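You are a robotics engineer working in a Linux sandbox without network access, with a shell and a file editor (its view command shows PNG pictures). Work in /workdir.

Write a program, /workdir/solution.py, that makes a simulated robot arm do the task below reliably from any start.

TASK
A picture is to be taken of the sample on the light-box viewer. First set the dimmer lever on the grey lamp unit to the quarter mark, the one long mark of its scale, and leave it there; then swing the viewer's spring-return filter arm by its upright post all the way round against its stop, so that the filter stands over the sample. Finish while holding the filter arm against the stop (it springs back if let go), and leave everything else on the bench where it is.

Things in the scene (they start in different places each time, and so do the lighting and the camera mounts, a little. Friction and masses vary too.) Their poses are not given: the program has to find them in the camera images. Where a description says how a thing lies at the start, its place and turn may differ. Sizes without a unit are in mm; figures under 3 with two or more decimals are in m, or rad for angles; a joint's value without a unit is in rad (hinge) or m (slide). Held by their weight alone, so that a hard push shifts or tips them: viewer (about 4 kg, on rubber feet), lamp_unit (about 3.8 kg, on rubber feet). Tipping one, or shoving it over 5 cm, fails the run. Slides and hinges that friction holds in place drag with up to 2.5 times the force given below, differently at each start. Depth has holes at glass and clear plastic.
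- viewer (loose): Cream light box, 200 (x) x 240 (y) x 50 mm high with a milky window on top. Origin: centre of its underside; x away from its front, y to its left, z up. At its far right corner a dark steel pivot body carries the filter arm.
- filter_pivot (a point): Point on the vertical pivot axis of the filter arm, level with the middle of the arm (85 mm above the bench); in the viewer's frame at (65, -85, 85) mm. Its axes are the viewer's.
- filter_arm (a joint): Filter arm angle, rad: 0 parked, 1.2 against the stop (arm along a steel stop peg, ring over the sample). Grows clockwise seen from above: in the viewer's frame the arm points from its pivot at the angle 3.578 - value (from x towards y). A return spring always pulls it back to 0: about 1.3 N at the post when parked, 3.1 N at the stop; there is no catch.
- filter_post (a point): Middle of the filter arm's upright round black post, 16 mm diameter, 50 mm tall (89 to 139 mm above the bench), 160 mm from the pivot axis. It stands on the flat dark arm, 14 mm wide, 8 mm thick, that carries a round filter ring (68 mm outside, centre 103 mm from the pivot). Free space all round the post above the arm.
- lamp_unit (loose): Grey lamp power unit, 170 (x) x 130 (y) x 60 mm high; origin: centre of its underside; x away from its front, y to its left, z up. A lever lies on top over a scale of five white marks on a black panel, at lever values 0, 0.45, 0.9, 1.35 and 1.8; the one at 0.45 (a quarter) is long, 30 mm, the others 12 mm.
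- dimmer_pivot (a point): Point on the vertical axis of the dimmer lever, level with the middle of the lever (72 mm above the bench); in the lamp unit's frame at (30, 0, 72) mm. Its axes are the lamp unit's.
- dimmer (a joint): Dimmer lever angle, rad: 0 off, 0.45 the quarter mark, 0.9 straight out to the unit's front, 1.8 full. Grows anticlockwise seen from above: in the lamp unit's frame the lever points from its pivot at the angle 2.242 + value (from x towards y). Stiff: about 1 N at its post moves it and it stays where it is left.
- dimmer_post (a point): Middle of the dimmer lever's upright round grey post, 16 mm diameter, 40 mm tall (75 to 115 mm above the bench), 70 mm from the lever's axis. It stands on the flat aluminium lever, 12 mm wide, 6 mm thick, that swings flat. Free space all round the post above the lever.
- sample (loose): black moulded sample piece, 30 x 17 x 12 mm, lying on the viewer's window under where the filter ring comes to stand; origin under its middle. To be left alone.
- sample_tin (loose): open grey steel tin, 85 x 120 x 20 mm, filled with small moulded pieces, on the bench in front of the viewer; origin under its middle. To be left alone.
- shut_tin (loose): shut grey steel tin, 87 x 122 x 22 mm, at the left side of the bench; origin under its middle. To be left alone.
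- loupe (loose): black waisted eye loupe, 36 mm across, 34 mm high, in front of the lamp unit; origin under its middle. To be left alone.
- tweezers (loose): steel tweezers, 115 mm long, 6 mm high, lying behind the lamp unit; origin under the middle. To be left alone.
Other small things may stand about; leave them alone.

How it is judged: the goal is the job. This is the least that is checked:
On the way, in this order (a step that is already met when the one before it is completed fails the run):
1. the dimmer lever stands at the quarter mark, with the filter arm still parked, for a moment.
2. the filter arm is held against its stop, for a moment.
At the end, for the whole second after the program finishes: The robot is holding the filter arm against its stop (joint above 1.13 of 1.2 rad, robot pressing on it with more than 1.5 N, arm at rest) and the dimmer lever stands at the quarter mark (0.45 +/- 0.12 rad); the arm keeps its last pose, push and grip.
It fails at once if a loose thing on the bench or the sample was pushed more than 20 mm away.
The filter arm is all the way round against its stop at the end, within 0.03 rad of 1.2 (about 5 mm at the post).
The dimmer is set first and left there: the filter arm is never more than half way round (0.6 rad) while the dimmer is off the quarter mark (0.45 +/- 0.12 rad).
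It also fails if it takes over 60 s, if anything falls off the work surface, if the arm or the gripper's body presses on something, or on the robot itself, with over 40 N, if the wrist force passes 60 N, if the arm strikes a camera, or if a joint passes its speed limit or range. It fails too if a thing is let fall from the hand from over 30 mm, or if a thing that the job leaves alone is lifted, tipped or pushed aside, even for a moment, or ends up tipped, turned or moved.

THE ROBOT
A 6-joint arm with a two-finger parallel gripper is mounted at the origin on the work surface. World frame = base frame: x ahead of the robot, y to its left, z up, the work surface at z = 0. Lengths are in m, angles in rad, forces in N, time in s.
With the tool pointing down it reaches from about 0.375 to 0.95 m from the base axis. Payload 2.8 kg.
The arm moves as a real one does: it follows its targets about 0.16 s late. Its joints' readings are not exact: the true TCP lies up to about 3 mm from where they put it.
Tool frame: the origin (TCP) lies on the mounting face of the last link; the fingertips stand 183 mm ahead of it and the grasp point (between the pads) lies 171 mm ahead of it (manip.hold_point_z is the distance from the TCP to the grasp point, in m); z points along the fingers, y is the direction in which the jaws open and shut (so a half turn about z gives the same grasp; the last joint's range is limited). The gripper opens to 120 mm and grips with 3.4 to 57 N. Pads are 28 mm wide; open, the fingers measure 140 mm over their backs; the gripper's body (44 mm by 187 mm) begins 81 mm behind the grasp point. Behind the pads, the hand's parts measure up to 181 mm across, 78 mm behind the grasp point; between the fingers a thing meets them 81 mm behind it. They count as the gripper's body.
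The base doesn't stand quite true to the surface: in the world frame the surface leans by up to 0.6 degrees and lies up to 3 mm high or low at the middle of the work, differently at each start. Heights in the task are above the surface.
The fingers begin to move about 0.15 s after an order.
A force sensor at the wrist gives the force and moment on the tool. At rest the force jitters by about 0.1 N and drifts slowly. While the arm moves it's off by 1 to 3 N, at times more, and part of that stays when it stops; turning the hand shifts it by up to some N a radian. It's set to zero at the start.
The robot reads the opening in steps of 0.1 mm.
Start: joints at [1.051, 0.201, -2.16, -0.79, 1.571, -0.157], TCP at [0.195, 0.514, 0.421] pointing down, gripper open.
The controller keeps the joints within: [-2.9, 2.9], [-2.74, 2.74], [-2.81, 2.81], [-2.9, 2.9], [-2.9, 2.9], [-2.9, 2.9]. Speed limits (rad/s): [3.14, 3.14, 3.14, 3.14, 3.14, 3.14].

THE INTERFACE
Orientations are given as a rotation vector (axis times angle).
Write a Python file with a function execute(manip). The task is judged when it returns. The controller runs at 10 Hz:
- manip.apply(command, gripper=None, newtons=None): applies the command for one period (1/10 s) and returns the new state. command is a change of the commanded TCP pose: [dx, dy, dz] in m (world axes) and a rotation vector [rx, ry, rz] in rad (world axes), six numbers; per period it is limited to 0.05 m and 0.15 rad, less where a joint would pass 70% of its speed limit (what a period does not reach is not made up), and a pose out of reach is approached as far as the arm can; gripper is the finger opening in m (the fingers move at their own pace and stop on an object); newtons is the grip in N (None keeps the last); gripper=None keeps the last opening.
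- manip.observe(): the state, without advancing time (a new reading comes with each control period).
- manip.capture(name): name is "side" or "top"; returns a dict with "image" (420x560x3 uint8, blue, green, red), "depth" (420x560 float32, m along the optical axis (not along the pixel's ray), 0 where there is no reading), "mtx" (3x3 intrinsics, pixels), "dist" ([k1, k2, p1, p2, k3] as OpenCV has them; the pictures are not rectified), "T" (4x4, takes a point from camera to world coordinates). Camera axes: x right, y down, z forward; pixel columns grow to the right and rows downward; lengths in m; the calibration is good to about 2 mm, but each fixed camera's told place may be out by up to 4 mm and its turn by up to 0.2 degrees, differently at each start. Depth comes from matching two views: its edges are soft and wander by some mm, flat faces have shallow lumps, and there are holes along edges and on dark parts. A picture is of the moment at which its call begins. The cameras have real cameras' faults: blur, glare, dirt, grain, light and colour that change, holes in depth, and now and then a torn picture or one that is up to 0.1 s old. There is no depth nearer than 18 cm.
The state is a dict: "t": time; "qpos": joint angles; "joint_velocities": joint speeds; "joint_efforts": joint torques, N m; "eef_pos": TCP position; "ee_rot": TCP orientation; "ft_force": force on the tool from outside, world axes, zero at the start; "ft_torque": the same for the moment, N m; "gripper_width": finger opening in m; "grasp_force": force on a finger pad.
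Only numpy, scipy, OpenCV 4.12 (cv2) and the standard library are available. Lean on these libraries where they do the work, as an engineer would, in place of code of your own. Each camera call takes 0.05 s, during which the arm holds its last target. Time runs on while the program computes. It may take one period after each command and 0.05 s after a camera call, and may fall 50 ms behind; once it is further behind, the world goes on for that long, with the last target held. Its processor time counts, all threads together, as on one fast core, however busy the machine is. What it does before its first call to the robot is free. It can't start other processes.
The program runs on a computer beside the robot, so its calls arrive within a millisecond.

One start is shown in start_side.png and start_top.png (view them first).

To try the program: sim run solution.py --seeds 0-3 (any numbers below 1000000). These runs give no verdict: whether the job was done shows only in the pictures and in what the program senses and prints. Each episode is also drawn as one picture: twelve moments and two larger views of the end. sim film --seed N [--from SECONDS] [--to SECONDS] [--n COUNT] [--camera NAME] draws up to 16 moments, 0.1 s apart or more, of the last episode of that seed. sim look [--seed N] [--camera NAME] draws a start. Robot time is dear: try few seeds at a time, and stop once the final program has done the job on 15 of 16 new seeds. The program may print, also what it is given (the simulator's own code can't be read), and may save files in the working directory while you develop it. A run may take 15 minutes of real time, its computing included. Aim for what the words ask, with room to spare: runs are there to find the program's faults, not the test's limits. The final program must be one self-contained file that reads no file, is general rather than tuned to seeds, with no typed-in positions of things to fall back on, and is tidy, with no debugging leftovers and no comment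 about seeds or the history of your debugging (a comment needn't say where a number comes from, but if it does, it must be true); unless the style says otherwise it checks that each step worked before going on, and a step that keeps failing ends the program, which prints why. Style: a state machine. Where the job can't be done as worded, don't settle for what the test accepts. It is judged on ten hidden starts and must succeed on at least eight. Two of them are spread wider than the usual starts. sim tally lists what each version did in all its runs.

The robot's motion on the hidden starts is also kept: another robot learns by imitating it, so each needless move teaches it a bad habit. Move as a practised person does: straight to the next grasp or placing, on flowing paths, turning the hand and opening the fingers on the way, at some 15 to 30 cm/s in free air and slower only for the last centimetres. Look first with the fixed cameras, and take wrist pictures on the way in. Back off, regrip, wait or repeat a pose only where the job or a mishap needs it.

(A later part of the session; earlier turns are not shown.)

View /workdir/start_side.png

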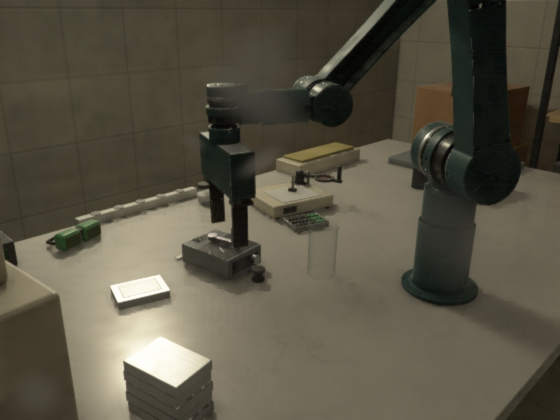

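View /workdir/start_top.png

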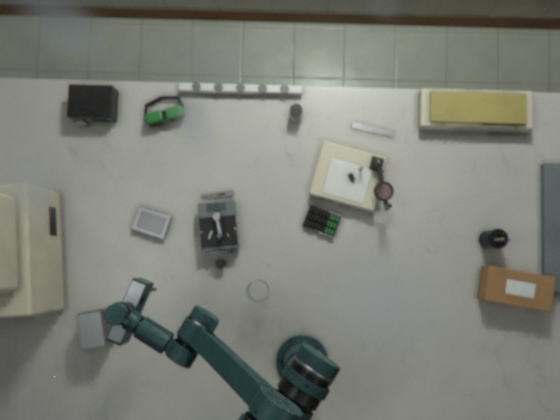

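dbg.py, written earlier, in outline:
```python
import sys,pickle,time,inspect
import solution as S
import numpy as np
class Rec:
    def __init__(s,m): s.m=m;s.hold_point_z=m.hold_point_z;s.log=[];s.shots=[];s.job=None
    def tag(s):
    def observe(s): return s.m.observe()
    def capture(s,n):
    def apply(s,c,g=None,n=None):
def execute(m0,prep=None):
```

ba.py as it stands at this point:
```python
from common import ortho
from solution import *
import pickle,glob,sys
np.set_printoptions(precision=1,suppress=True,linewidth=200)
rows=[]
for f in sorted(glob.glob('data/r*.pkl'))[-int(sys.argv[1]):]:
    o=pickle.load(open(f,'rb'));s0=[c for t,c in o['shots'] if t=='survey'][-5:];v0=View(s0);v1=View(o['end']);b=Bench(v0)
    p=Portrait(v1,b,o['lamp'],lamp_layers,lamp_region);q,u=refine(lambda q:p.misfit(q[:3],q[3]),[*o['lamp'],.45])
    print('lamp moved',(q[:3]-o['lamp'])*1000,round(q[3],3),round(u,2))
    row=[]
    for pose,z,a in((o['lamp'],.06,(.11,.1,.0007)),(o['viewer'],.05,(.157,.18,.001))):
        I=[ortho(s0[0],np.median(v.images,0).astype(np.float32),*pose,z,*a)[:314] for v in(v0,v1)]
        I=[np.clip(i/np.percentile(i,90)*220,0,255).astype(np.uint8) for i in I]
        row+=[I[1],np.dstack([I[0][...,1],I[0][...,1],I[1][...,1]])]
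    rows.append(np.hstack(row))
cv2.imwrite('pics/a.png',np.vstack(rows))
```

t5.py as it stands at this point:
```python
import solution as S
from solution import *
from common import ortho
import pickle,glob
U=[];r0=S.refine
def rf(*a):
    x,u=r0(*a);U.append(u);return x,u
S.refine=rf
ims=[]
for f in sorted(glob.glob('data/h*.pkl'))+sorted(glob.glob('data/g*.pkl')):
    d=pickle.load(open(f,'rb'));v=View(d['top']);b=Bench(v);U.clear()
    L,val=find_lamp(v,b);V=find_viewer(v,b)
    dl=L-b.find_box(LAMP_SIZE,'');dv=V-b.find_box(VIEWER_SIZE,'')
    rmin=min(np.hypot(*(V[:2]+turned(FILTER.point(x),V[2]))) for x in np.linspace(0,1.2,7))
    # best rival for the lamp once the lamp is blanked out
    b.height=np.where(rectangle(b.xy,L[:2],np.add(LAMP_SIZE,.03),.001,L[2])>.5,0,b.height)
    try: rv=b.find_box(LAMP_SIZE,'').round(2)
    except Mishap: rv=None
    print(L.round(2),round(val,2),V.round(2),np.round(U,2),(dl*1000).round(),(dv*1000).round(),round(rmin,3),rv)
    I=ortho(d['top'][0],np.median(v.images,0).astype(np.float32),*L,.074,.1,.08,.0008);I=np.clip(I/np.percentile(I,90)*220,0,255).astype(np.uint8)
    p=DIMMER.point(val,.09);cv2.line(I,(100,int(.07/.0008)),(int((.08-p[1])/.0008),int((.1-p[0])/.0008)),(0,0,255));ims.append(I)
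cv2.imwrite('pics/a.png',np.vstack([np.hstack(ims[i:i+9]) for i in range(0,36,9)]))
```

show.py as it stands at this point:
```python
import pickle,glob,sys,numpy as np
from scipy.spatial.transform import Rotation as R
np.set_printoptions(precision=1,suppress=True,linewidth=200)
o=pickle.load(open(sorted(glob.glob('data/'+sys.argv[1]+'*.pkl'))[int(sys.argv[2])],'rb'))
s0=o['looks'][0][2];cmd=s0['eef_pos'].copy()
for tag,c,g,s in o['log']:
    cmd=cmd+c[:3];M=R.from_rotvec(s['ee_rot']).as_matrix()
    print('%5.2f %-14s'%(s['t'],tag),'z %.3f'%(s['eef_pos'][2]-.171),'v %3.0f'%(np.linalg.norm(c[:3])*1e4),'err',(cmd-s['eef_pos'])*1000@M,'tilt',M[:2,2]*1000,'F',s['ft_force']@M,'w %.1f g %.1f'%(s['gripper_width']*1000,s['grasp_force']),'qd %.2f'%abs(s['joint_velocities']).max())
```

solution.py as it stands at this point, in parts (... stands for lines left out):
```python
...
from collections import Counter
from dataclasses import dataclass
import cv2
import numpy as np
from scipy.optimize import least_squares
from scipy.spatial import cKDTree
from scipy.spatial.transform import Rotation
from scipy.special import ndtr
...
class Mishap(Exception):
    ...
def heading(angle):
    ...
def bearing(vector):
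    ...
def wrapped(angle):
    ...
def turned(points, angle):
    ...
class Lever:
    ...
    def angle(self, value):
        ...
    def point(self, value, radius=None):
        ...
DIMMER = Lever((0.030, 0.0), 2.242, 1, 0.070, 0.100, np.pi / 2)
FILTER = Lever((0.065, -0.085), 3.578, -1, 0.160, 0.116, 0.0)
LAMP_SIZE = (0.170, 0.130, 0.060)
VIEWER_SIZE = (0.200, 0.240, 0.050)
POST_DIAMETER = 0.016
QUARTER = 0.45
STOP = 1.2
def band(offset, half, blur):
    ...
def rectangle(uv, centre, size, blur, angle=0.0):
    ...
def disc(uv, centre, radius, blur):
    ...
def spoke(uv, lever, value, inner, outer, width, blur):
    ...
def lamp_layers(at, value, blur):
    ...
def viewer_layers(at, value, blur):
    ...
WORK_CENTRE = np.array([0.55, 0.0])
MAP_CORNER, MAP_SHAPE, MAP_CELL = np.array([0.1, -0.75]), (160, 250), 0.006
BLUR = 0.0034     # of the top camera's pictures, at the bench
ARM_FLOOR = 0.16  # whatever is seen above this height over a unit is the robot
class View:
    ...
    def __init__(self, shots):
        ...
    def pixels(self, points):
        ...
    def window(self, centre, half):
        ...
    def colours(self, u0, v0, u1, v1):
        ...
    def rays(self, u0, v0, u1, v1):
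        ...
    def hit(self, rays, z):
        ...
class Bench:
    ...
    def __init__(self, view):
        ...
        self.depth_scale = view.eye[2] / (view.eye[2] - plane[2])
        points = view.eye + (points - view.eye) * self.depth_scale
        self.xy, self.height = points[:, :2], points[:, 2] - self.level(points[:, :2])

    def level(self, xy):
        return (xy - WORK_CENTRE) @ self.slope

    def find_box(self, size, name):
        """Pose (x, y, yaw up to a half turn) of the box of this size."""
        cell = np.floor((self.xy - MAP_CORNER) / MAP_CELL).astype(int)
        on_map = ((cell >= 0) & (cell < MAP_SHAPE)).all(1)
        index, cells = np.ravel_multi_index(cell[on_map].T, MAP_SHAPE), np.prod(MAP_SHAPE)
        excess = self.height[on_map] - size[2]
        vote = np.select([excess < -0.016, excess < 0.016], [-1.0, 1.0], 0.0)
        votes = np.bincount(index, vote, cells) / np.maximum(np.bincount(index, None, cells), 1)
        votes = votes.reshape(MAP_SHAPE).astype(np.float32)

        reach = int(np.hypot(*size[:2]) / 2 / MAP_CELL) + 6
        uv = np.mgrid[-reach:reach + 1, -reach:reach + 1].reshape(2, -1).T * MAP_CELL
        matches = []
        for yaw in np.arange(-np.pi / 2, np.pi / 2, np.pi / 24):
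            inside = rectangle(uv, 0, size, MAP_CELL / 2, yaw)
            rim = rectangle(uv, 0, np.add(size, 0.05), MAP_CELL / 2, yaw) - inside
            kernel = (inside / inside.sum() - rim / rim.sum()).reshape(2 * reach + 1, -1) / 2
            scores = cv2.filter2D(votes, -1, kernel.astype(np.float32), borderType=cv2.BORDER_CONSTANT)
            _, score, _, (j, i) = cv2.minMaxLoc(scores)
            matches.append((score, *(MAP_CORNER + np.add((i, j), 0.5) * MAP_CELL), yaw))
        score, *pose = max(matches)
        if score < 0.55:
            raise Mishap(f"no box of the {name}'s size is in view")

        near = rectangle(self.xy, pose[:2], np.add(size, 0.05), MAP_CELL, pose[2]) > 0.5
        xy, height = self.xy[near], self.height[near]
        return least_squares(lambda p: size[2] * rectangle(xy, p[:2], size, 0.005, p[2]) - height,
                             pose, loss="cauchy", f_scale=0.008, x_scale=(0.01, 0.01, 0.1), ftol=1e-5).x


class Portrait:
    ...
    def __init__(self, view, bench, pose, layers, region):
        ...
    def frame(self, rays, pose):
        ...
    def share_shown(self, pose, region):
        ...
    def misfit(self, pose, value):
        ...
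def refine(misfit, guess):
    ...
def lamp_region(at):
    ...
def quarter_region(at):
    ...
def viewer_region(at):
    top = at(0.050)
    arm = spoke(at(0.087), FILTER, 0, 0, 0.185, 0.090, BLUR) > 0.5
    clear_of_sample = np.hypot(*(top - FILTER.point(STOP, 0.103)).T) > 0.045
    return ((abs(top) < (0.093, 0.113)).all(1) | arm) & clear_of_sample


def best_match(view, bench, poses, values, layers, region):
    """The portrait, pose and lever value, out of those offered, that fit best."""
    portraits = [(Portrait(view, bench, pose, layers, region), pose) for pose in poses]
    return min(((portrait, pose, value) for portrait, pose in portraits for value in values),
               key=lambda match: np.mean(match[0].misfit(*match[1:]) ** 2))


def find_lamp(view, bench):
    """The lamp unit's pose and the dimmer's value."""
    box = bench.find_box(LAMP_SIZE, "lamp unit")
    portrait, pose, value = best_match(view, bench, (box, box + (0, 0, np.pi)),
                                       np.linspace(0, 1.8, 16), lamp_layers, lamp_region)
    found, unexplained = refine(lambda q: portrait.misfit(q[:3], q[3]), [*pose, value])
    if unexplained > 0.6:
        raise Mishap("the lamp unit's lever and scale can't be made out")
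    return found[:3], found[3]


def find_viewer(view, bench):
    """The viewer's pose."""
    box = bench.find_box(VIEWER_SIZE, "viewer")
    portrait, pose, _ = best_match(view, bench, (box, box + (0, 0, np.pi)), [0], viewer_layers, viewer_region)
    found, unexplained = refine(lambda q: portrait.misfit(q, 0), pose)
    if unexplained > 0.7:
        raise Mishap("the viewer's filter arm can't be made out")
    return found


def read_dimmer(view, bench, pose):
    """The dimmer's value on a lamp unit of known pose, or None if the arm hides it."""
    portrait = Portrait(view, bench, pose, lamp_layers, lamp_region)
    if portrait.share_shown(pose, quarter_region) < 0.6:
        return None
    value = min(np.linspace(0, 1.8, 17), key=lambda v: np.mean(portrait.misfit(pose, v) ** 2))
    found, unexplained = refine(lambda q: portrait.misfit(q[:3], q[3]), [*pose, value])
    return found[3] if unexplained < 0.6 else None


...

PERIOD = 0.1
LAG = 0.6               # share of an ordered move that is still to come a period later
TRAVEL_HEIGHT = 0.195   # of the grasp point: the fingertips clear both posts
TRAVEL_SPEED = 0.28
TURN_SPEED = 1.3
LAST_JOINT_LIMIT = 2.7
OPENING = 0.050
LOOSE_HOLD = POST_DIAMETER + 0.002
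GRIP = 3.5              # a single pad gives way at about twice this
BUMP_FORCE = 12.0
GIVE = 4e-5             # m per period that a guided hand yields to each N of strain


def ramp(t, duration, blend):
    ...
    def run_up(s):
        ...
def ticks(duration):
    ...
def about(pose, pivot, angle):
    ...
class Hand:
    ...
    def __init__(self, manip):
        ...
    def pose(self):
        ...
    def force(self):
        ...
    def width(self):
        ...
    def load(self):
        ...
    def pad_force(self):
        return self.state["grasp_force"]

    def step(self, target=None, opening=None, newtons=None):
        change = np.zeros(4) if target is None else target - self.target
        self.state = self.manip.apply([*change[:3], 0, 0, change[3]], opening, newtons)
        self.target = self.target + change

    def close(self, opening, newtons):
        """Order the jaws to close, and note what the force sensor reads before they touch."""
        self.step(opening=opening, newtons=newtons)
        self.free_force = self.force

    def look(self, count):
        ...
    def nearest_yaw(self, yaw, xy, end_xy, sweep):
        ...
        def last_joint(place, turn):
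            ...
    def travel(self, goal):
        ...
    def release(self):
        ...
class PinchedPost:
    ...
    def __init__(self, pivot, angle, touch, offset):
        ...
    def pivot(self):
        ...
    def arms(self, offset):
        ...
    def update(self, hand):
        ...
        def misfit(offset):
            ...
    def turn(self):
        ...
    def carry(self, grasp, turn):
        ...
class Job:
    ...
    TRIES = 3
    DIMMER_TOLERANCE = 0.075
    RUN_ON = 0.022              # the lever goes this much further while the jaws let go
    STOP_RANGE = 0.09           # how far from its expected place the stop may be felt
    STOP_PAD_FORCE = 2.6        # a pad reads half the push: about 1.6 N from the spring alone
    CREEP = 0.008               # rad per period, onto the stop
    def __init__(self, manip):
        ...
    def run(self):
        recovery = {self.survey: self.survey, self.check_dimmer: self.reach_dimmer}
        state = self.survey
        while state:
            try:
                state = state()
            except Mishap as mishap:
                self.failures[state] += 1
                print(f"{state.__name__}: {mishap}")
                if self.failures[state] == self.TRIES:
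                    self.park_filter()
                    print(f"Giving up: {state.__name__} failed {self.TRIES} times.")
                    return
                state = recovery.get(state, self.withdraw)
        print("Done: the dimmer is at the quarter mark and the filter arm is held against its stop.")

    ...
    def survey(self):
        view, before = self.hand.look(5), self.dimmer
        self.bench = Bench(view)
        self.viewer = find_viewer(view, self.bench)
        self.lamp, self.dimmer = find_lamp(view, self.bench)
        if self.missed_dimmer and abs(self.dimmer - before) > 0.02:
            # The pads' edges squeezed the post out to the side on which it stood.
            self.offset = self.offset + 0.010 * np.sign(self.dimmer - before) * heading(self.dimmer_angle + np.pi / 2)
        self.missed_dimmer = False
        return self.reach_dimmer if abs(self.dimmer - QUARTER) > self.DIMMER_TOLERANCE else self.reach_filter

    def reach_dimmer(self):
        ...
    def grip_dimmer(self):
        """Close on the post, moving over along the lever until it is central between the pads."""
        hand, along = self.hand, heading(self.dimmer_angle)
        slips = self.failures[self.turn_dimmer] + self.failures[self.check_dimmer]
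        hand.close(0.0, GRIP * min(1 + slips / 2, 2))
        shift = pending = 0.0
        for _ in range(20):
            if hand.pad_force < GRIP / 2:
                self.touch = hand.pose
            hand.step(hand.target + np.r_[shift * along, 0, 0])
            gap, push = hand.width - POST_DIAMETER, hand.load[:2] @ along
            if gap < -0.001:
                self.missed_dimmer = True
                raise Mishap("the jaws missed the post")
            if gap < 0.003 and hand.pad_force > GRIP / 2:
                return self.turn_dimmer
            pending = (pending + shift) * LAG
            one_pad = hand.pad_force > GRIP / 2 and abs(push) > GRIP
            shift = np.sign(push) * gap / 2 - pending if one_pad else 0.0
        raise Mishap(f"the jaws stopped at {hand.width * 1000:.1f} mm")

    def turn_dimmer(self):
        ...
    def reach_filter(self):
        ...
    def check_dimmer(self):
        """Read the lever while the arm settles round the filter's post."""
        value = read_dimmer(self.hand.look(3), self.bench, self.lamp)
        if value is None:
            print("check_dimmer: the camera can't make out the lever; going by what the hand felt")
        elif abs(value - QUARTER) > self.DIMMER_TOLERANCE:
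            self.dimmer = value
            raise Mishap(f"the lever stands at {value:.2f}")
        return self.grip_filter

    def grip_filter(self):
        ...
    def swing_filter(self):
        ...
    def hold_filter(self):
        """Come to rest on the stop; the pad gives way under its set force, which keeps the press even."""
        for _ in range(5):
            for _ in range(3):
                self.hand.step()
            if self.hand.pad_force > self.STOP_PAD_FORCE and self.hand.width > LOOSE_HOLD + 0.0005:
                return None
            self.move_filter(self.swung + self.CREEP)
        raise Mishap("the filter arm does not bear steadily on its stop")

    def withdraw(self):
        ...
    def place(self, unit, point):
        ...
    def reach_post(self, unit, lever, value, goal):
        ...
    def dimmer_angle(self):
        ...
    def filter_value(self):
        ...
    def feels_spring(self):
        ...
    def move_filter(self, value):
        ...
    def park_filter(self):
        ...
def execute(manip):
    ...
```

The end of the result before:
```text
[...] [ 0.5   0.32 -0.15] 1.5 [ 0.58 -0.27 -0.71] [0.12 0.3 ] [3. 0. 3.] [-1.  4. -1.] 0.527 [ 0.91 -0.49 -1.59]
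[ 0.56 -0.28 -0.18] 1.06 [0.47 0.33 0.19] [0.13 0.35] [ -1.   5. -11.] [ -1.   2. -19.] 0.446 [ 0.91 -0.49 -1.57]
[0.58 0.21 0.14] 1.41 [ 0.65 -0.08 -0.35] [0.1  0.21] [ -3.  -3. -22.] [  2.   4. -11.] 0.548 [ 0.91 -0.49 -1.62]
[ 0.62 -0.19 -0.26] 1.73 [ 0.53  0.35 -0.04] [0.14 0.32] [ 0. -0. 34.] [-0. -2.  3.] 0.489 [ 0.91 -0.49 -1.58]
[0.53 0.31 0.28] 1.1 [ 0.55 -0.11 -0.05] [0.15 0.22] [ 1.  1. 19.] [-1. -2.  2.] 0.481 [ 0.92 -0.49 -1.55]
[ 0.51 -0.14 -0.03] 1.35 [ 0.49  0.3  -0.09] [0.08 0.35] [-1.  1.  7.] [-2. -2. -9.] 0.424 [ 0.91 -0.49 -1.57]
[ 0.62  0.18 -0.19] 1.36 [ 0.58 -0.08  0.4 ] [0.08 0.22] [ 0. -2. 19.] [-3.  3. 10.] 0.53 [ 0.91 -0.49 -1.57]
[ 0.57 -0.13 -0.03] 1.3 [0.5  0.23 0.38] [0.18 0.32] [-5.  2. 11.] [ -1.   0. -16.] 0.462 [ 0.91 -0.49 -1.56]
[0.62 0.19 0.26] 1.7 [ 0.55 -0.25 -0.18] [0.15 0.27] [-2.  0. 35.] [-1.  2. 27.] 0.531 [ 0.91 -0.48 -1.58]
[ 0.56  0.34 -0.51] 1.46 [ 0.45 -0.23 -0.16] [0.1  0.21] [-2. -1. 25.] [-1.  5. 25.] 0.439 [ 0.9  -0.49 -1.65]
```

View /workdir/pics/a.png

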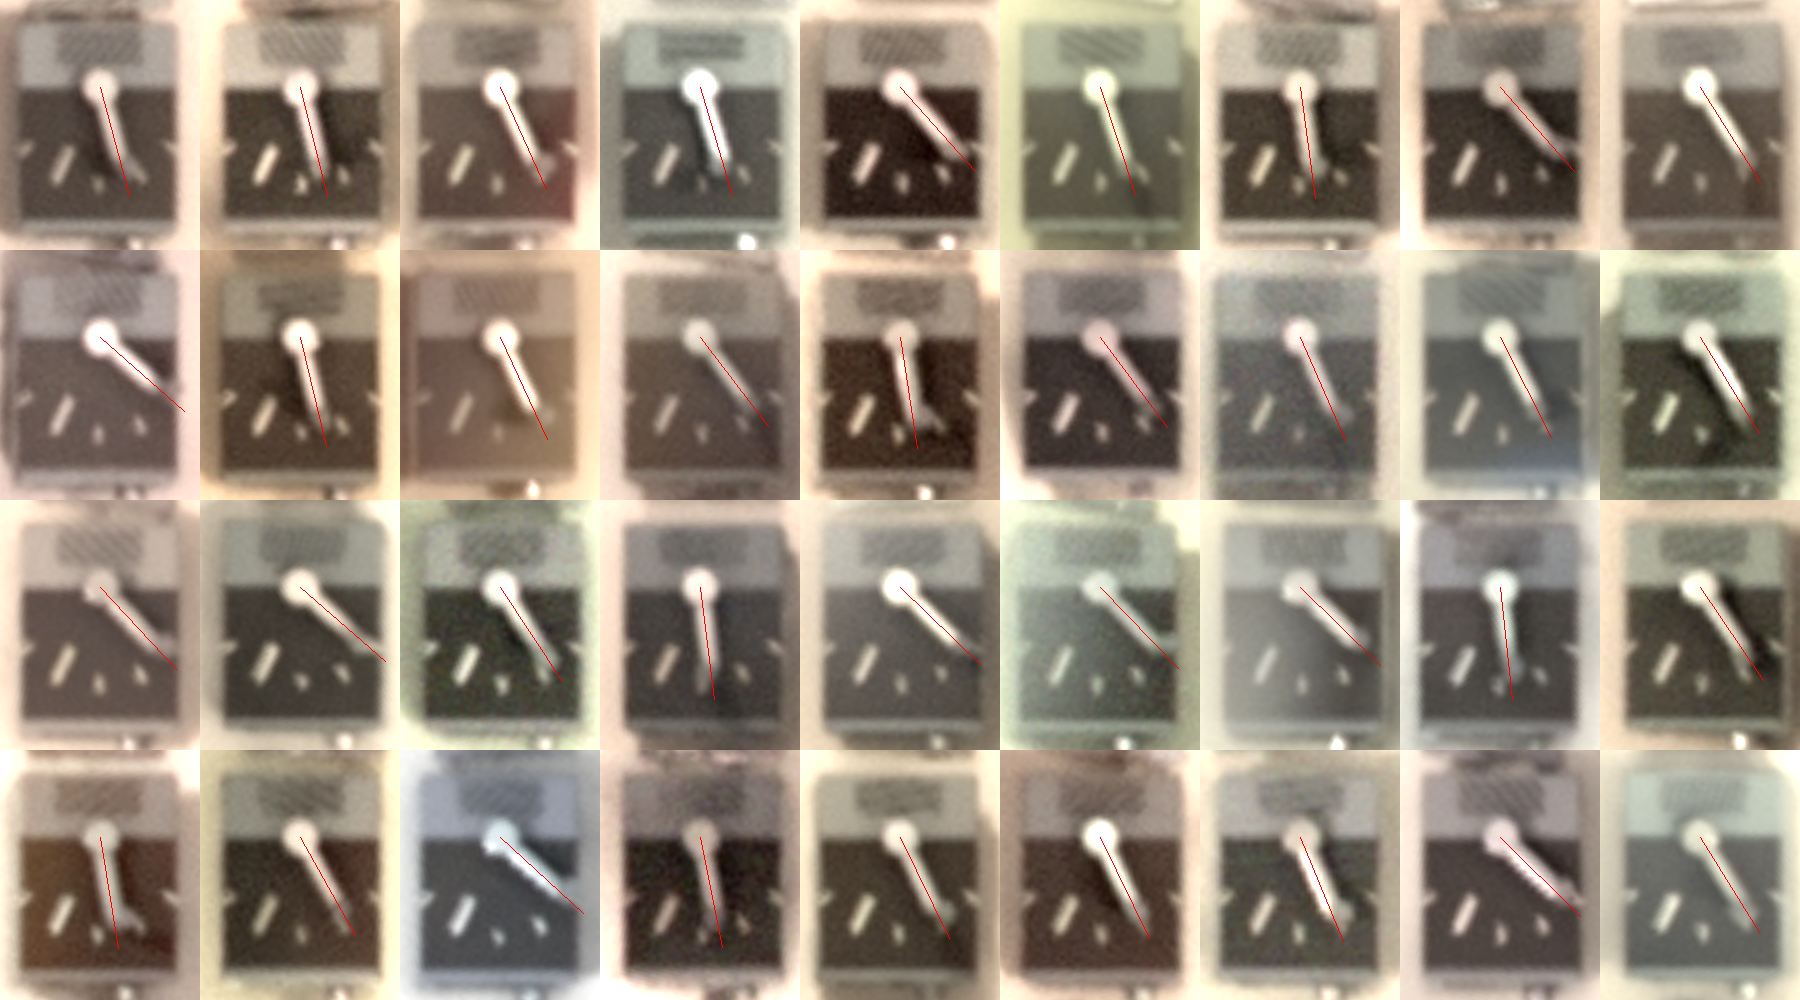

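```bash
cd /workdir; python3 - <<'E'
s=open('solution.py').read()
def rep(a,b):
    global s
    assert s.count(a)==1,a
    s=s.replace(a,b)
def between(a,b,new):
    global s
    i=s.index(a);j=s.index(b,i);s=s[:i]+new+s[j:]
rep('''    def find_box(self, size, name):
        """Pose (x, y, yaw up to a half turn) of the box of this size."""
''','''    def boxes(self, size):
        """Poses (x, y, yaw up to a half turn) of what could be a box of this size, likeliest first."""
''')
between("        matches = []\n","        near = rectangle(self.xy",'''        yaws, scores = np.arange(-np.pi / 2, np.pi / 2, np.pi / 24), []
        for yaw in yaws:
            inside = rectangle(uv, 0, size, MAP_CELL / 2, yaw)
            rim = rectangle(uv, 0, np.add(size, 0.05), MAP_CELL / 2, yaw) - inside
            kernel = (inside / inside.sum() - rim / rim.sum()).reshape(2 * reach + 1, -1) / 2
            scores.append(cv2.filter2D(votes, -1, kernel.astype(np.float32), borderType=cv2.BORDER_CONSTANT))
        best, best_yaw = np.max(scores, axis=0), yaws[np.argmax(scores, axis=0)]
        for _ in range(4):
            _, score, _, (j, i) = cv2.minMaxLoc(best)
            if score < 0.5:
                return
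            yield self.fit_box(size, np.r_[MAP_CORNER + np.add((i, j), 0.5) * MAP_CELL, best_yaw[i, j]])
            cv2.circle(best, (j, i), int(min(size[:2]) / MAP_CELL), 0, cv2.FILLED)

    def fit_box(self, size, pose):
''')
between("def find_lamp","def read_dimmer",'''def find_lamp(view, bench):
    """The lamp unit's pose and the dimmer's value."""
    for box in bench.boxes(LAMP_SIZE):
        portrait, pose, value = best_match(view, bench, box, np.linspace(0, 1.8, 16), lamp_layers, lamp_region)
        found, unexplained = refine(lambda q: portrait.misfit(q[:3], q[3]), [*pose, value])
        if unexplained < 0.55:
            return found[:3], found[3]
    raise Mishap("the lamp unit is not to be seen")


def find_viewer(view, bench):
    """The viewer's pose, its filter arm being parked."""
    for box in bench.boxes(VIEWER_SIZE):
        portrait, pose, _ = best_match(view, bench, box, [0], viewer_layers, viewer_region)
        found, unexplained = refine(lambda q: portrait.misfit(q, 0), pose)
        if unexplained < 0.75:
            return found
    raise Mishap("the viewer is not to be seen")


''')
rep('''def best_match(view, bench, poses, values, layers, region):
    """The portrait, pose and lever value, out of those offered, that fit best."""
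    portraits = [(Portrait(view, bench, pose, layers, region), pose) for pose in poses]''','''def best_match(view, bench, box, values, layers, region):
    """The portrait, pose and lever value that fit best, with the box taken either way round."""
    portraits = [(Portrait(view, bench, pose, layers, region), pose) for pose in (box, box + (0, 0, np.pi))]''')
rep("unexplained < 0.6 else","unexplained < 0.55 else")
open('solution.py','w').write(s)
E
cat > t6.py <<'E'
from solution import *
import pickle,glob
A=[]
for f in sorted(glob.glob('data/h*.pkl')):
    d=pickle.load(open(f,'rb'));v=View(d['top']);b=Bench(v);row=[]
    for box in b.boxes(LAMP_SIZE):
        p,pose,val=best_match(v,b,box,np.linspace(0,1.8,16),lamp_layers,lamp_region)
        row.append(round(float(refine(lambda q:p.misfit(q[:3],q[3]),[*pose,val])[1]),2))
    # partial hiding of the lamp by a fake arm: does the reading stay true?
    L,val=find_lamp(v,b);errs=[]
    for k in range(4):
        w=View(d['top']);c=w.pixels([*(L[:2]+turned(np.array([0,0]),L[2])+heading(L[2]+k*np.pi/2+.5)*.11),.06])[0]
        for im,dp in zip(w.images,w.depths):
            cv2.circle(im,tuple(c.astype(int)),25,(70,80,50),-1);cv2.circle(dp,tuple(c.astype(int)),25,1.6,-1)
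        r=read_dimmer(w,b,L);errs.append(None if r is None else round(float(r-val),2))
    print(row,len(list(b.boxes(VIEWER_SIZE))),errs)
E
python3 t6.py
cat > inj1.py <<'E'
import sys;sys.path.insert(0,'/workdir')
import dbg,numpy as np
def execute(m):
    def prep(j): j.offset=np.array([0.,.021])
    dbg.execute(m,prep)
E
sed 's/0.,.021/.021,0./' inj1.py > inj2.py; sim run inj1.py --seeds 3 | grep -v drawn;  sim run inj2.py --seeds 3 | grep -v drawn; python3 ba.py 2
```

```text
[0.09, 0.93, 0.52, 0.98] 1 [0.0, 0.0, -0.0, 0.0]
[0.11, 0.91, 0.97, 0.75] 1 [-0.0, None, 0.01, -0.0]
[0.06, 0.93, 0.55, 1.02] 1 [0.0, None, 0.0, -0.0]
[0.09, 0.93, 0.58, 0.95] 1 [-0.0, None, 0.01, -0.0]
[0.09, 0.92, 0.98, 0.63] 1 [-0.0, None, 0.0, -0.01]
[0.07, 0.91, 0.98, 1.0] 1 [0.0, None, 0.0, 0.0]
[0.11, 0.35, 0.89] 1 [-0.0, -0.0, -0.0, 0.0]
[0.1, 0.93, 1.0, 0.79] 1 [-0.0, None, 0.02, 0.02]
[0.09, 0.94, 0.69, 0.99] 1 [0.0, None, -0.0, 0.01]
[0.09, 0.95, 0.51, 1.05] 1 [0.0, None, 0.01, -0.06]
[0.1, 0.91, 0.8, 1.0] 1 [0.0, None, 0.0, 0.01]
[0.07, 0.93, 0.83, 0.96] 1 [-0.0, None, -0.0, 0.01]
[0.12, 1.01, 0.53, 1.01] 1 [0.0, None, -0.0, 0.01]
[0.17, 0.92, 0.96, 0.7] 1 [0.0, None, -0.03, -0.0]
[0.1, 0.97, 0.38, 0.98] 1 [-0.0, None, 0.01, 0.0]
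[0.15, 0.97, 1.02, 0.71] 1 [0.0, None, 0.0, 0.0]
[0.08, 0.88, 0.74, 0.98] 1 [-0.0, None, 0.01, -0.0]
[0.16, 0.87, 0.4, 1.01] 1 [-0.0, None, 0.04, -0.01]
[0.11, 0.88, 1.01, 0.56] 1 [-0.0, None, 0.01, -0.09]
[0.09, 0.93, 0.75, 1.02] 1 [0.0, None, -0.02, 0.04]
[0.11, 0.95, 1.01, 0.37] 1 [-0.0, None, -0.0, 0.02]
[0.1, 0.93, 0.9, 0.98] 1 [-0.0, None, 0.0, 0.0]
[0.08, 0.9, 0.33, 0.97] 1 [0.0, None, -0.01, 0.0]
[0.17, 0.95, 0.98, 0.63] 1 [0.0, -0.0, -0.01, -1.55]
seed 3: ran (29.16 s, 1.21 s of it while the program computed)
  peaks (forces smoothed over 0.04 s; joint_speed as a share of its limit): {'wrist_N': 7.52, 'joint_speed': 0.21}
  printed:
    grip_dimmer: the jaws missed the post
    grip_dimmer: the jaws missed the post
    grip_dimmer: the jaws missed the post
    Giving up: grip_dimmer failed 3 times.
1 run
seed 3: ran (27.98 s, 1.13 s of it while the program computed)
  peaks (forces smoothed over 0.04 s; joint_speed as a share of its limit): {'wrist_N': 56.0, 'joint_speed': 0.2}
  printed:
    reach_dimmer: the fingers came down on something
    reach_dimmer: the fingers came down on something
    reach_dimmer: the fingers came down on something
    Giving up: reach_dimmer failed 3 times.
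1 run
lamp moved [-0.3 -0.5 -7.6] 0.465 0.14
lamp moved [0.2 0.1 2.6] 0.422 0.1
```

```bash
cd /workdir; python3 - <<'E'
s=open('solution.py').read()
def rep(a,b):
    global s
    assert s.count(a)==1,a
    s=s.replace(a,b)
rep('''def find_lamp(view, bench):''','''def find_lamp(view, bench, viewer):''')
rep('''    for box in bench.boxes(LAMP_SIZE):
''','''    for box in bench.boxes(LAMP_SIZE):
        if np.linalg.norm(box[:2] - viewer[:2]) < VIEWER_SIZE[1] / 2:
            continue  # a corner of the viewer
''')
rep("find_lamp(view, self.bench)","find_lamp(view, self.bench, self.viewer)")
rep("OPENING = 0.050","OPENING = 0.060")
rep("quarter_region) < 0.6","quarter_region) < 0.75")
open('solution.py','w').write(s)
E
cat > inj1.py <<'E'
import sys;sys.path.insert(0,'/workdir')
import dbg,numpy as np,solution as S
def execute(m):
    def prep(j):
        j.offset=np.array([0.,.021]);j.TRIES=2
        r=j.reach_post
        def rp(*a): print(round(j.dimmer,3),j.offset*1000);r(*a);print((j.hand.pose[:2]-j.hand.target[:2])*1000)
        j.reach_post=rp
        st=j.hand.step
        def step(*a,**k):
            st(*a,**k)
            if j.hand.width<.04 and j.touch is not None and j.swung==0: print('  w %.1f g %.1f'%(j.hand.width*1000,j.hand.pad_force),j.hand.load)
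        j.hand.step=step
    dbg.execute(m,prep)
E
sim run inj1.py --seeds 3 | grep -v drawn
```

```text
seed 3: ran (26.14 s, 0.99 s of it while the program computed)
  peaks (forces smoothed over 0.04 s; joint_speed as a share of its limit): {'wrist_N': 9.82, 'joint_speed': 0.47}
  printed:
    1.064 [ 0. 21.]
    [ 3.8 -2.1]
      w 29.1 g 0.0 [-0.1  0.1  0.1]
      w 10.1 g 2.6 [ 7.9  0.9 -2.4]
    grip_dimmer: the jaws missed the post
      w 10.1 g 2.5 [ 7.8  0.6 -2.2]
      w 15.6 g 0.0 [-0.4  0.1  0.4]
    1.087 [ 0.1 11. ]
    [ 3.  -0.7]
      w 29.1 g 0.0 [-0.2 -0.3  0.1]
      w 18.0 g 3.4 [ 6.7 -2.4 -3.7]
      w 17.9 g 3.5 [ 6.3 -1.2 -4.3]
      w 17.6 g 3.5 [ 6.9 -0.7 -0.8]
      w 17.3 g 3.4 [ 6.6 -3.3 -1.5]
      w 15.9 g 3.5 [ 2.1 -2.9  0.6]
      w 15.9 g 3.5 [-3.3 -2.8  6.3]
      w 15.9 g 3.5 [-5.7 -1.1  6.8]
      w 16.1 g 3.5 [-7.1 -0.7  6.3]
      w 15.9 g 3.5 [-3.4 -0.8  3.8]
      w 15.9 g 3.5 [-0.  -2.3 -2.8]
      w 15.9 g 3.5 [ 2.3 -4.5 -6.2]
      w 15.9 g 3.5 [ 2.4 -3.7 -4.2]
      w 15.8 g 3.5 [ 0.7 -2.6 -2.3]
      w 22.1 g 0.0 [-0.3 -1.8 -0.7]
    1.087 [3.4 3.9]
    [3.9 0.6]
      w 29.2 g 0.0 [ 0.3  0.2 -0.3]
      w 19.4 g 0.0 [-0.2 -0.1  0.1]
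    Done: the dimmer is at the quarter mark and the filter arm is held against its stop.
    RES T 23.4 dimmer 1.09 -> 0.459 0.463 off [3.4 3.9] filter 1.228 press 3.5 F 9/9 w 22.6 qd 0.001 vshift [-0.5 -0.5] 0.99 lamp [0.56, -0.28, -0.18] viewer [0.47, 0.33, 0.19]
1 run
```

```bash
cd /workdir; python3 - <<'E'
s=open('solution.py').read()
def rep(a,b):
    global s
    assert s.count(a)==1,a
    s=s.replace(a,b)
rep('''                self.missed_dimmer = True
''','''                hand.wait(3)  # the jaws shut and squeeze the post aside, which shows where it stood
                self.missed_dimmer = True
''')
rep('''        if self.missed_dimmer and abs(self.dimmer - before) > 0.02:
            # The pads' edges squeezed the post out to the side on which it stood.
            self.offset = self.offset + 0.010 * np.sign(self.dimmer - before) * heading(self.dimmer_angle + np.pi / 2)
''','''        if self.missed_dimmer and abs(self.dimmer - before) > 0.012:
            # Aim further to the side that the post was squeezed out to.
            side = np.sign(self.dimmer - before) * heading(self.dimmer_angle + np.pi / 2)
            self.offset = self.offset + 0.012 * side
''')
rep('''    def close(self, opening''','''    def wait(self, periods):
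        for _ in range(periods):
            self.step()

    def close(self, opening''')
rep('''            for _ in range(3):
                self.hand.step()
''','''            self.hand.wait(3)
''')
rep('''            self.dimmer = value
            raise Mishap(f"the lever stands at {value:.2f}")
        return self.grip_filter''','''            self.dimmer = value
            raise Mishap(f"the lever stands at {value:.2f}")
        else:
            print(f"The dimmer is set: it reads {value:.2f}.")
        return self.grip_filter''')
rep('''        print("Done: the dimmer is at the quarter mark and the filter arm is held against its stop.")''',
'''        print(f"Done: the filter arm is held against its stop with {2 * self.hand.pad_force:.1f} N.")''')
open('solution.py','w').write(s)
E
cat > inj3.py <<'E'
import sys;sys.path.insert(0,'/workdir')
import dbg,numpy as np,solution as S
def execute(m):
    def prep(j):
        j.offset=np.array([0.,.021])
        r=j.reach_post;n=[0]
        def rp(u,l,*a):
            if l is S.FILTER:
                n[0]+=1
                if n[0]==1: u[:2]+=.035*S.heading(u[2]+l.zero)
                j.STOP_PAD_FORCE=1.2 if n[0]==2 else 2.6
            r(u,l,*a)
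        j.reach_post=rp
    dbg.execute(m,prep)
E
sim run inj3.py --seeds 4 | grep -v drawn; python3 -m pyflakes solution.py 2>/dev/null; awk 'length>118' solution.py
```

```text
seed 4: ran (44.76 s, 1.61 s of it while the program computed)
  peaks (forces smoothed over 0.04 s; joint_speed as a share of its limit): {'wrist_N': 9.84, 'joint_speed': 0.45}
  printed:
    grip_dimmer: the jaws missed the post
    The dimmer is set: it reads 0.45.
    swing_filter: the post is not on the pad
    The dimmer is set: it reads 0.45.
    swing_filter: the filter arm is blocked at 0.61
    The dimmer is set: it reads 0.45.
    Done: the filter arm is held against its stop with 7.0 N.
    RES T 42.1 dimmer 0.45 -> 0.449 0.452 off [4.  0.2] filter 1.224 press 3.5 F 12/6 w 20.9 qd 0.001 vshift [-1.5  0. ] 0.95 lamp [0.58, 0.21, 0.14] viewer [0.65, -0.08, -0.35]
1 run
```

```bash
cd /workdir; sim run solution.py --seeds 500-507 | grep -v -e "printed"
```

```text
seed 500: ran (14.32 s, 0.42 s of it while the program computed)
  peaks (forces smoothed over 0.04 s; joint_speed as a share of its limit): {'wrist_N': 7.59, 'joint_speed': 0.42}
    The dimmer is set: it reads 0.46.
    Done: the filter arm is held against its stop with 7.0 N.
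seed 501: ran (14.22 s, 0.42 s of it while the program computed)
  peaks (forces smoothed over 0.04 s; joint_speed as a share of its limit): {'wrist_N': 10.95, 'joint_speed': 0.44}
    The dimmer is set: it reads 0.43.
    Done: the filter arm is held against its stop with 7.0 N.
seed 502: ran (14.17 s, 0.47 s of it while the program computed)
  peaks (forces smoothed over 0.04 s; joint_speed as a share of its limit): {'wrist_N': 8.87, 'joint_speed': 0.45}
    The dimmer is set: it reads 0.43.
    Done: the filter arm is held against its stop with 7.0 N.
seed 503: ran (13.85 s, 0.45 s of it while the program computed)
  peaks (forces smoothed over 0.04 s; joint_speed as a share of its limit): {'wrist_N': 9.47, 'joint_speed': 0.45}
    The dimmer is set: it reads 0.47.
    Done: the filter arm is held against its stop with 7.0 N.
seed 504: ran (14.91 s, 0.41 s of it while the program computed)
  peaks (forces smoothed over 0.04 s; joint_speed as a share of its limit): {'wrist_N': 8.52, 'joint_speed': 0.44}
    The dimmer is set: it reads 0.48.
    Done: the filter arm is held against its stop with 7.0 N.
seed 505: ran (14.67 s, 0.37 s of it while the program computed)
  peaks (forces smoothed over 0.04 s; joint_speed as a share of its limit): {'wrist_N': 8.83, 'joint_speed': 0.44}
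    The dimmer is set: it reads 0.44.
    Done: the filter arm is held against its stop with 7.0 N.
seed 506: ran (12.72 s, 0.42 s of it while the program computed)
  peaks (forces smoothed over 0.04 s; joint_speed as a share of its limit): {'wrist_N': 10.74, 'joint_speed': 0.45}
    The dimmer is set: it reads 0.46.
    Done: the filter arm is held against its stop with 7.0 N.
seed 507: ran (13.24 s, 0.44 s of it while the program computed)
  peaks (forces smoothed over 0.04 s; joint_speed as a share of its limit): {'wrist_N': 10.87, 'joint_speed': 0.42}
    The dimmer is set: it reads 0.44.
    Done: the filter arm is held against its stop with 7.0 N.
seed 500 drawn, picture: /workdir/pics/film_83_500.png
seed 501 drawn, picture: /workdir/pics/film_83_501.png
seed 502 drawn, picture: /workdir/pics/film_83_502.png
seed 503 drawn, picture: /workdir/pics/film_83_503.png
seed 504 drawn, picture: /workdir/pics/film_83_504.png
seed 505 drawn, picture: /workdir/pics/film_83_505.png
seed 506 drawn, picture: /workdir/pics/film_83_506.png
seed 507 drawn, picture: /workdir/pics/film_83_507.png
8 run
```

```bash
cd /workdir; sim run solution.py --seeds 508-515 | grep -v -e "printed" -e drawn; python3 - <<'E'
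import cv2,glob,numpy as np
I=[cv2.resize(cv2.imread(glob.glob(f'pics/film_*_{s}.png')[0])[675+105:675+290,170:470],None,fx=1.6,fy=1.6,interpolation=cv2.INTER_CUBIC) for s in range(500,516)]
cv2.imwrite('pics/a.png',np.vstack([np.hstack(I[i:i+4]) for i in range(0,16,4)]))
E
sim film --seed 514 --from 4 --to 11 --n 12 --camera side; sim tally | tail -20
```

View /workdir/pics/a.png

```text
seed 508: ran (13.07 s, 0.38 s of it while the program computed)
  peaks (forces smoothed over 0.04 s; joint_speed as a share of its limit): {'wrist_N': 9.78, 'joint_speed': 0.44}
    The dimmer is set: it reads 0.47.
    Done: the filter arm is held against its stop with 7.0 N.
seed 509: ran (14.47 s, 0.38 s of it while the program computed)
  peaks (forces smoothed over 0.04 s; joint_speed as a share of its limit): {'wrist_N': 10.28, 'joint_speed': 0.44}
    The dimmer is set: it reads 0.48.
    Done: the filter arm is held against its stop with 7.0 N.
seed 510: ran (13.29 s, 0.49 s of it while the program computed)
  peaks (forces smoothed over 0.04 s; joint_speed as a share of its limit): {'wrist_N': 10.17, 'joint_speed': 0.43}
    The dimmer is set: it reads 0.43.
    Done: the filter arm is held against its stop with 7.1 N.
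seed 511: ran (13.32 s, 0.42 s of it while the program computed)
  peaks (forces smoothed over 0.04 s; joint_speed as a share of its limit): {'wrist_N': 9.9, 'joint_speed': 0.42}
    The dimmer is set: it reads 0.43.
    Done: the filter arm is held against its stop with 7.1 N.
seed 512: ran (13.35 s, 0.45 s of it while the program computed)
  peaks (forces smoothed over 0.04 s; joint_speed as a share of its limit): {'wrist_N': 10.69, 'joint_speed': 0.45}
    The dimmer is set: it reads 0.44.
    Done: the filter arm is held against its stop with 7.0 N.
seed 513: ran (14.4 s, 0.4 s of it while the program computed)
  peaks (forces smoothed over 0.04 s; joint_speed as a share of its limit): {'wrist_N': 8.75, 'joint_speed': 0.45}
    The dimmer is set: it reads 0.45.
    Done: the filter arm is held against its stop with 7.0 N.
seed 514: ran (13.61 s, 0.41 s of it while the program computed)
  peaks (forces smoothed over 0.04 s; joint_speed as a share of its limit): {'wrist_N': 10.54, 'joint_speed': 0.47}
    The dimmer is set: it reads 0.43.
    Done: the filter arm is held against its stop with 7.0 N.
seed 515: ran (13.28 s, 0.38 s of it while the program computed)
  peaks (forces smoothed over 0.04 s; joint_speed as a share of its limit): {'wrist_N': 10.03, 'joint_speed': 0.45}
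    The dimmer is set: it reads 0.47.
    Done: the filter arm is held against its stop with 7.0 N.
8 run
picture: /workdir/pics/part_0_514.png
version 1, grab.py: 12 runs, on seeds 0-11; peak wrist force 1 N, highest fall 0 mm, largest shift of a thing to be left alone 0 mm
version 2, exp1.py: 6 runs, on seeds 0-1,3,5,8,11; peak wrist force 18 N, highest fall 0 mm, largest shift of a thing to be left alone 4 mm
version 3, dbg.py: 6 runs, on seeds 0-1,3,8,10-11; peak wrist force 26 N, highest fall 0 mm, largest shift of a thing to be left alone 7 mm
version 4, dbg.py: 16 runs, on seeds 0-4,8,10-11; peak wrist force 17 N, highest fall 0 mm, largest shift of a thing to be left alone 5 mm
version 5, exp2.py: 1 runs, on seeds 11; peak wrist force 12 N, highest fall 0 mm, largest shift of a thing to be left alone 0 mm
version 6, dbg.py: 6 runs, on seeds 20-25; peak wrist force 10 N, highest fall 0 mm, largest shift of a thing to be left alone 0 mm
version 7, grab.py: 24 runs, on seeds 100-123; peak wrist force 1 N, highest fall 0 mm, largest shift of a thing to be left alone 0 mm
version 8, inj1.py: 1 runs, on seeds 3; peak wrist force 8 N, highest fall 0 mm, largest shift of a thing to be left alone 0 mm
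version 9, inj2.py: 1 runs, on seeds 3; peak wrist force 56 N, highest fall 0 mm, largest shift of a thing to be left alone 0 mm
version 10, inj1.py: 1 runs, on seeds 3; peak wrist force 10 N, highest fall 0 mm, largest shift of a thing to be left alone 0 mm
version 11, inj3.py: 1 runs, on seeds 4; peak wrist force 10 N, highest fall 0 mm, largest shift of a thing to be left alone 0 mm
version 12, solution.py as it stands: 16 runs, on seeds 500-515; peak wrist force 11 N, highest fall 0 mm, largest shift of a thing to be left alone 0 mm
```

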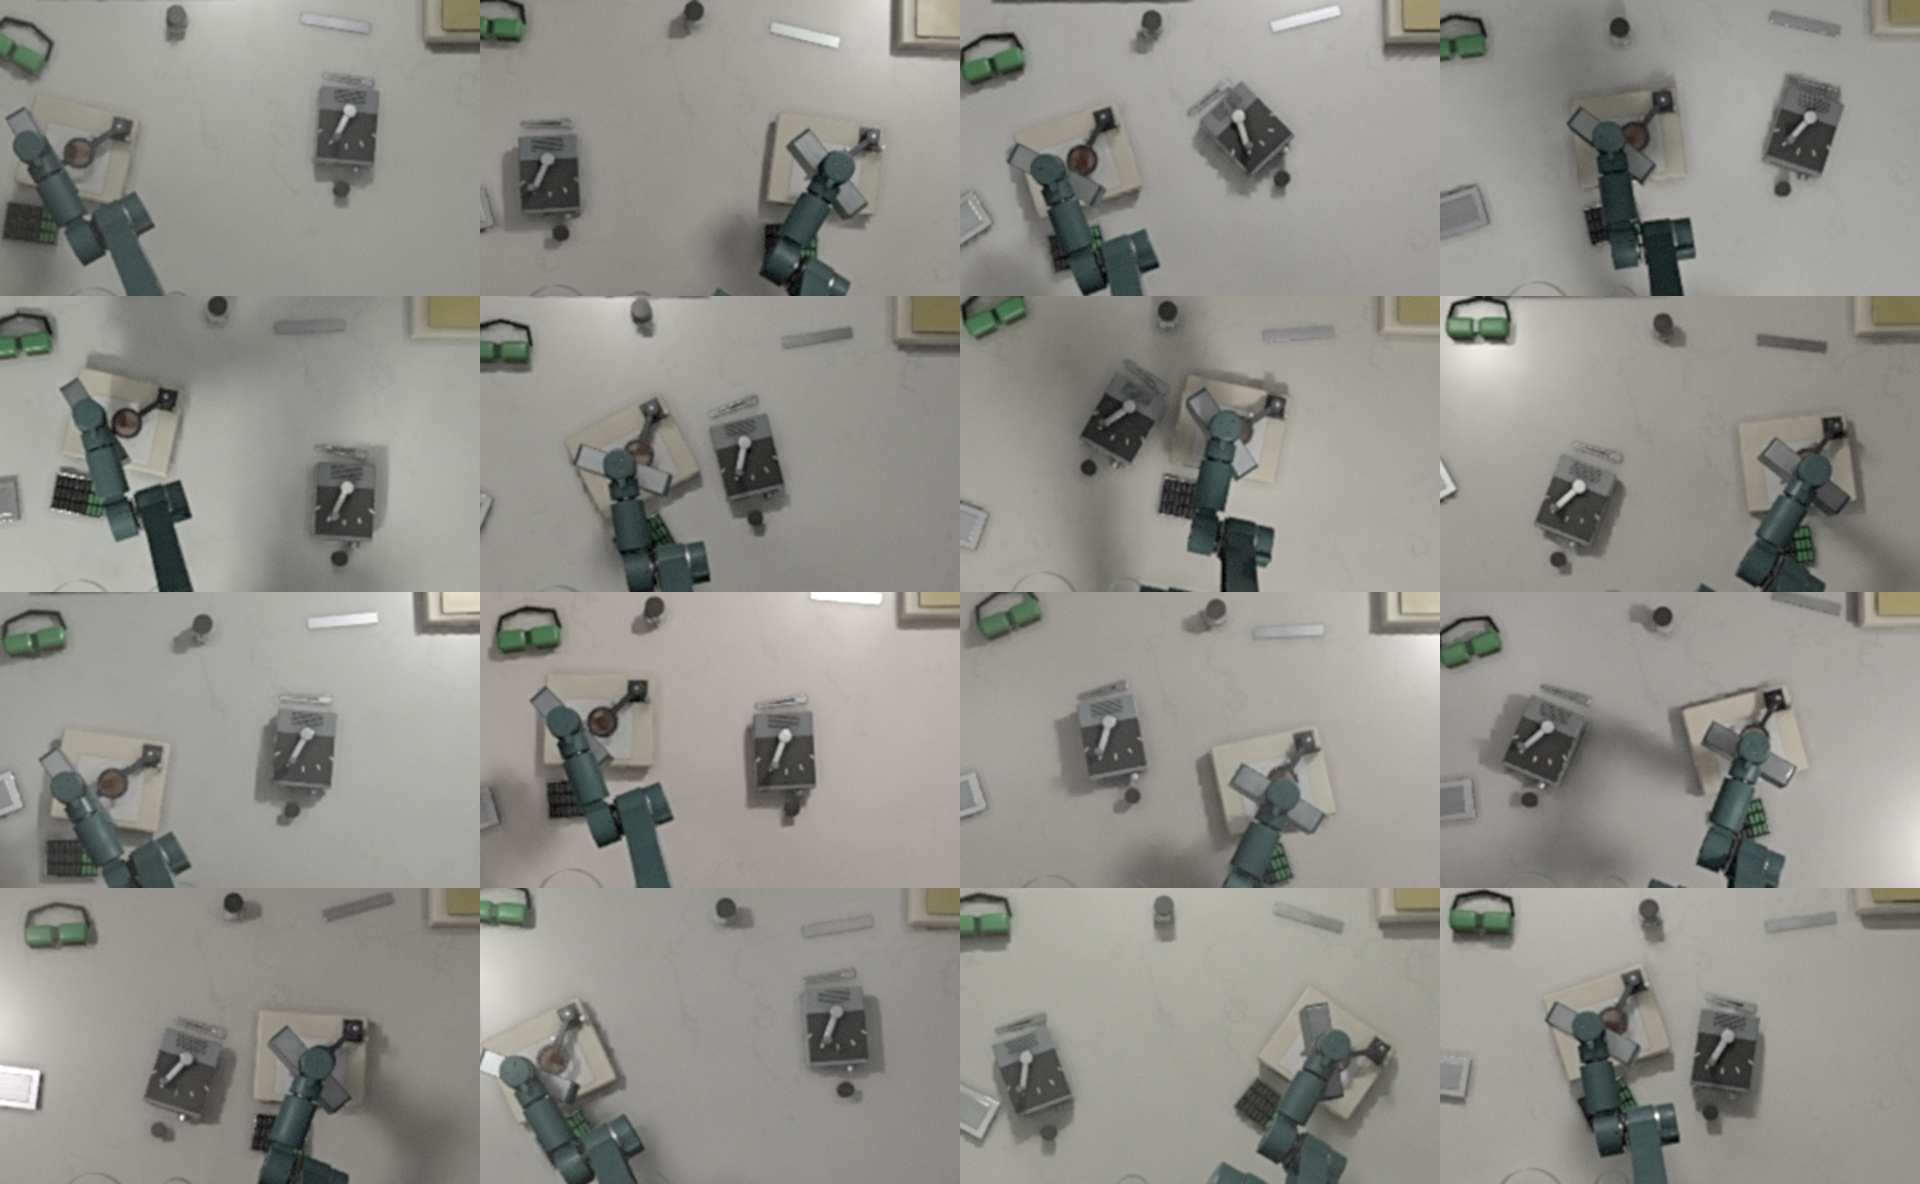

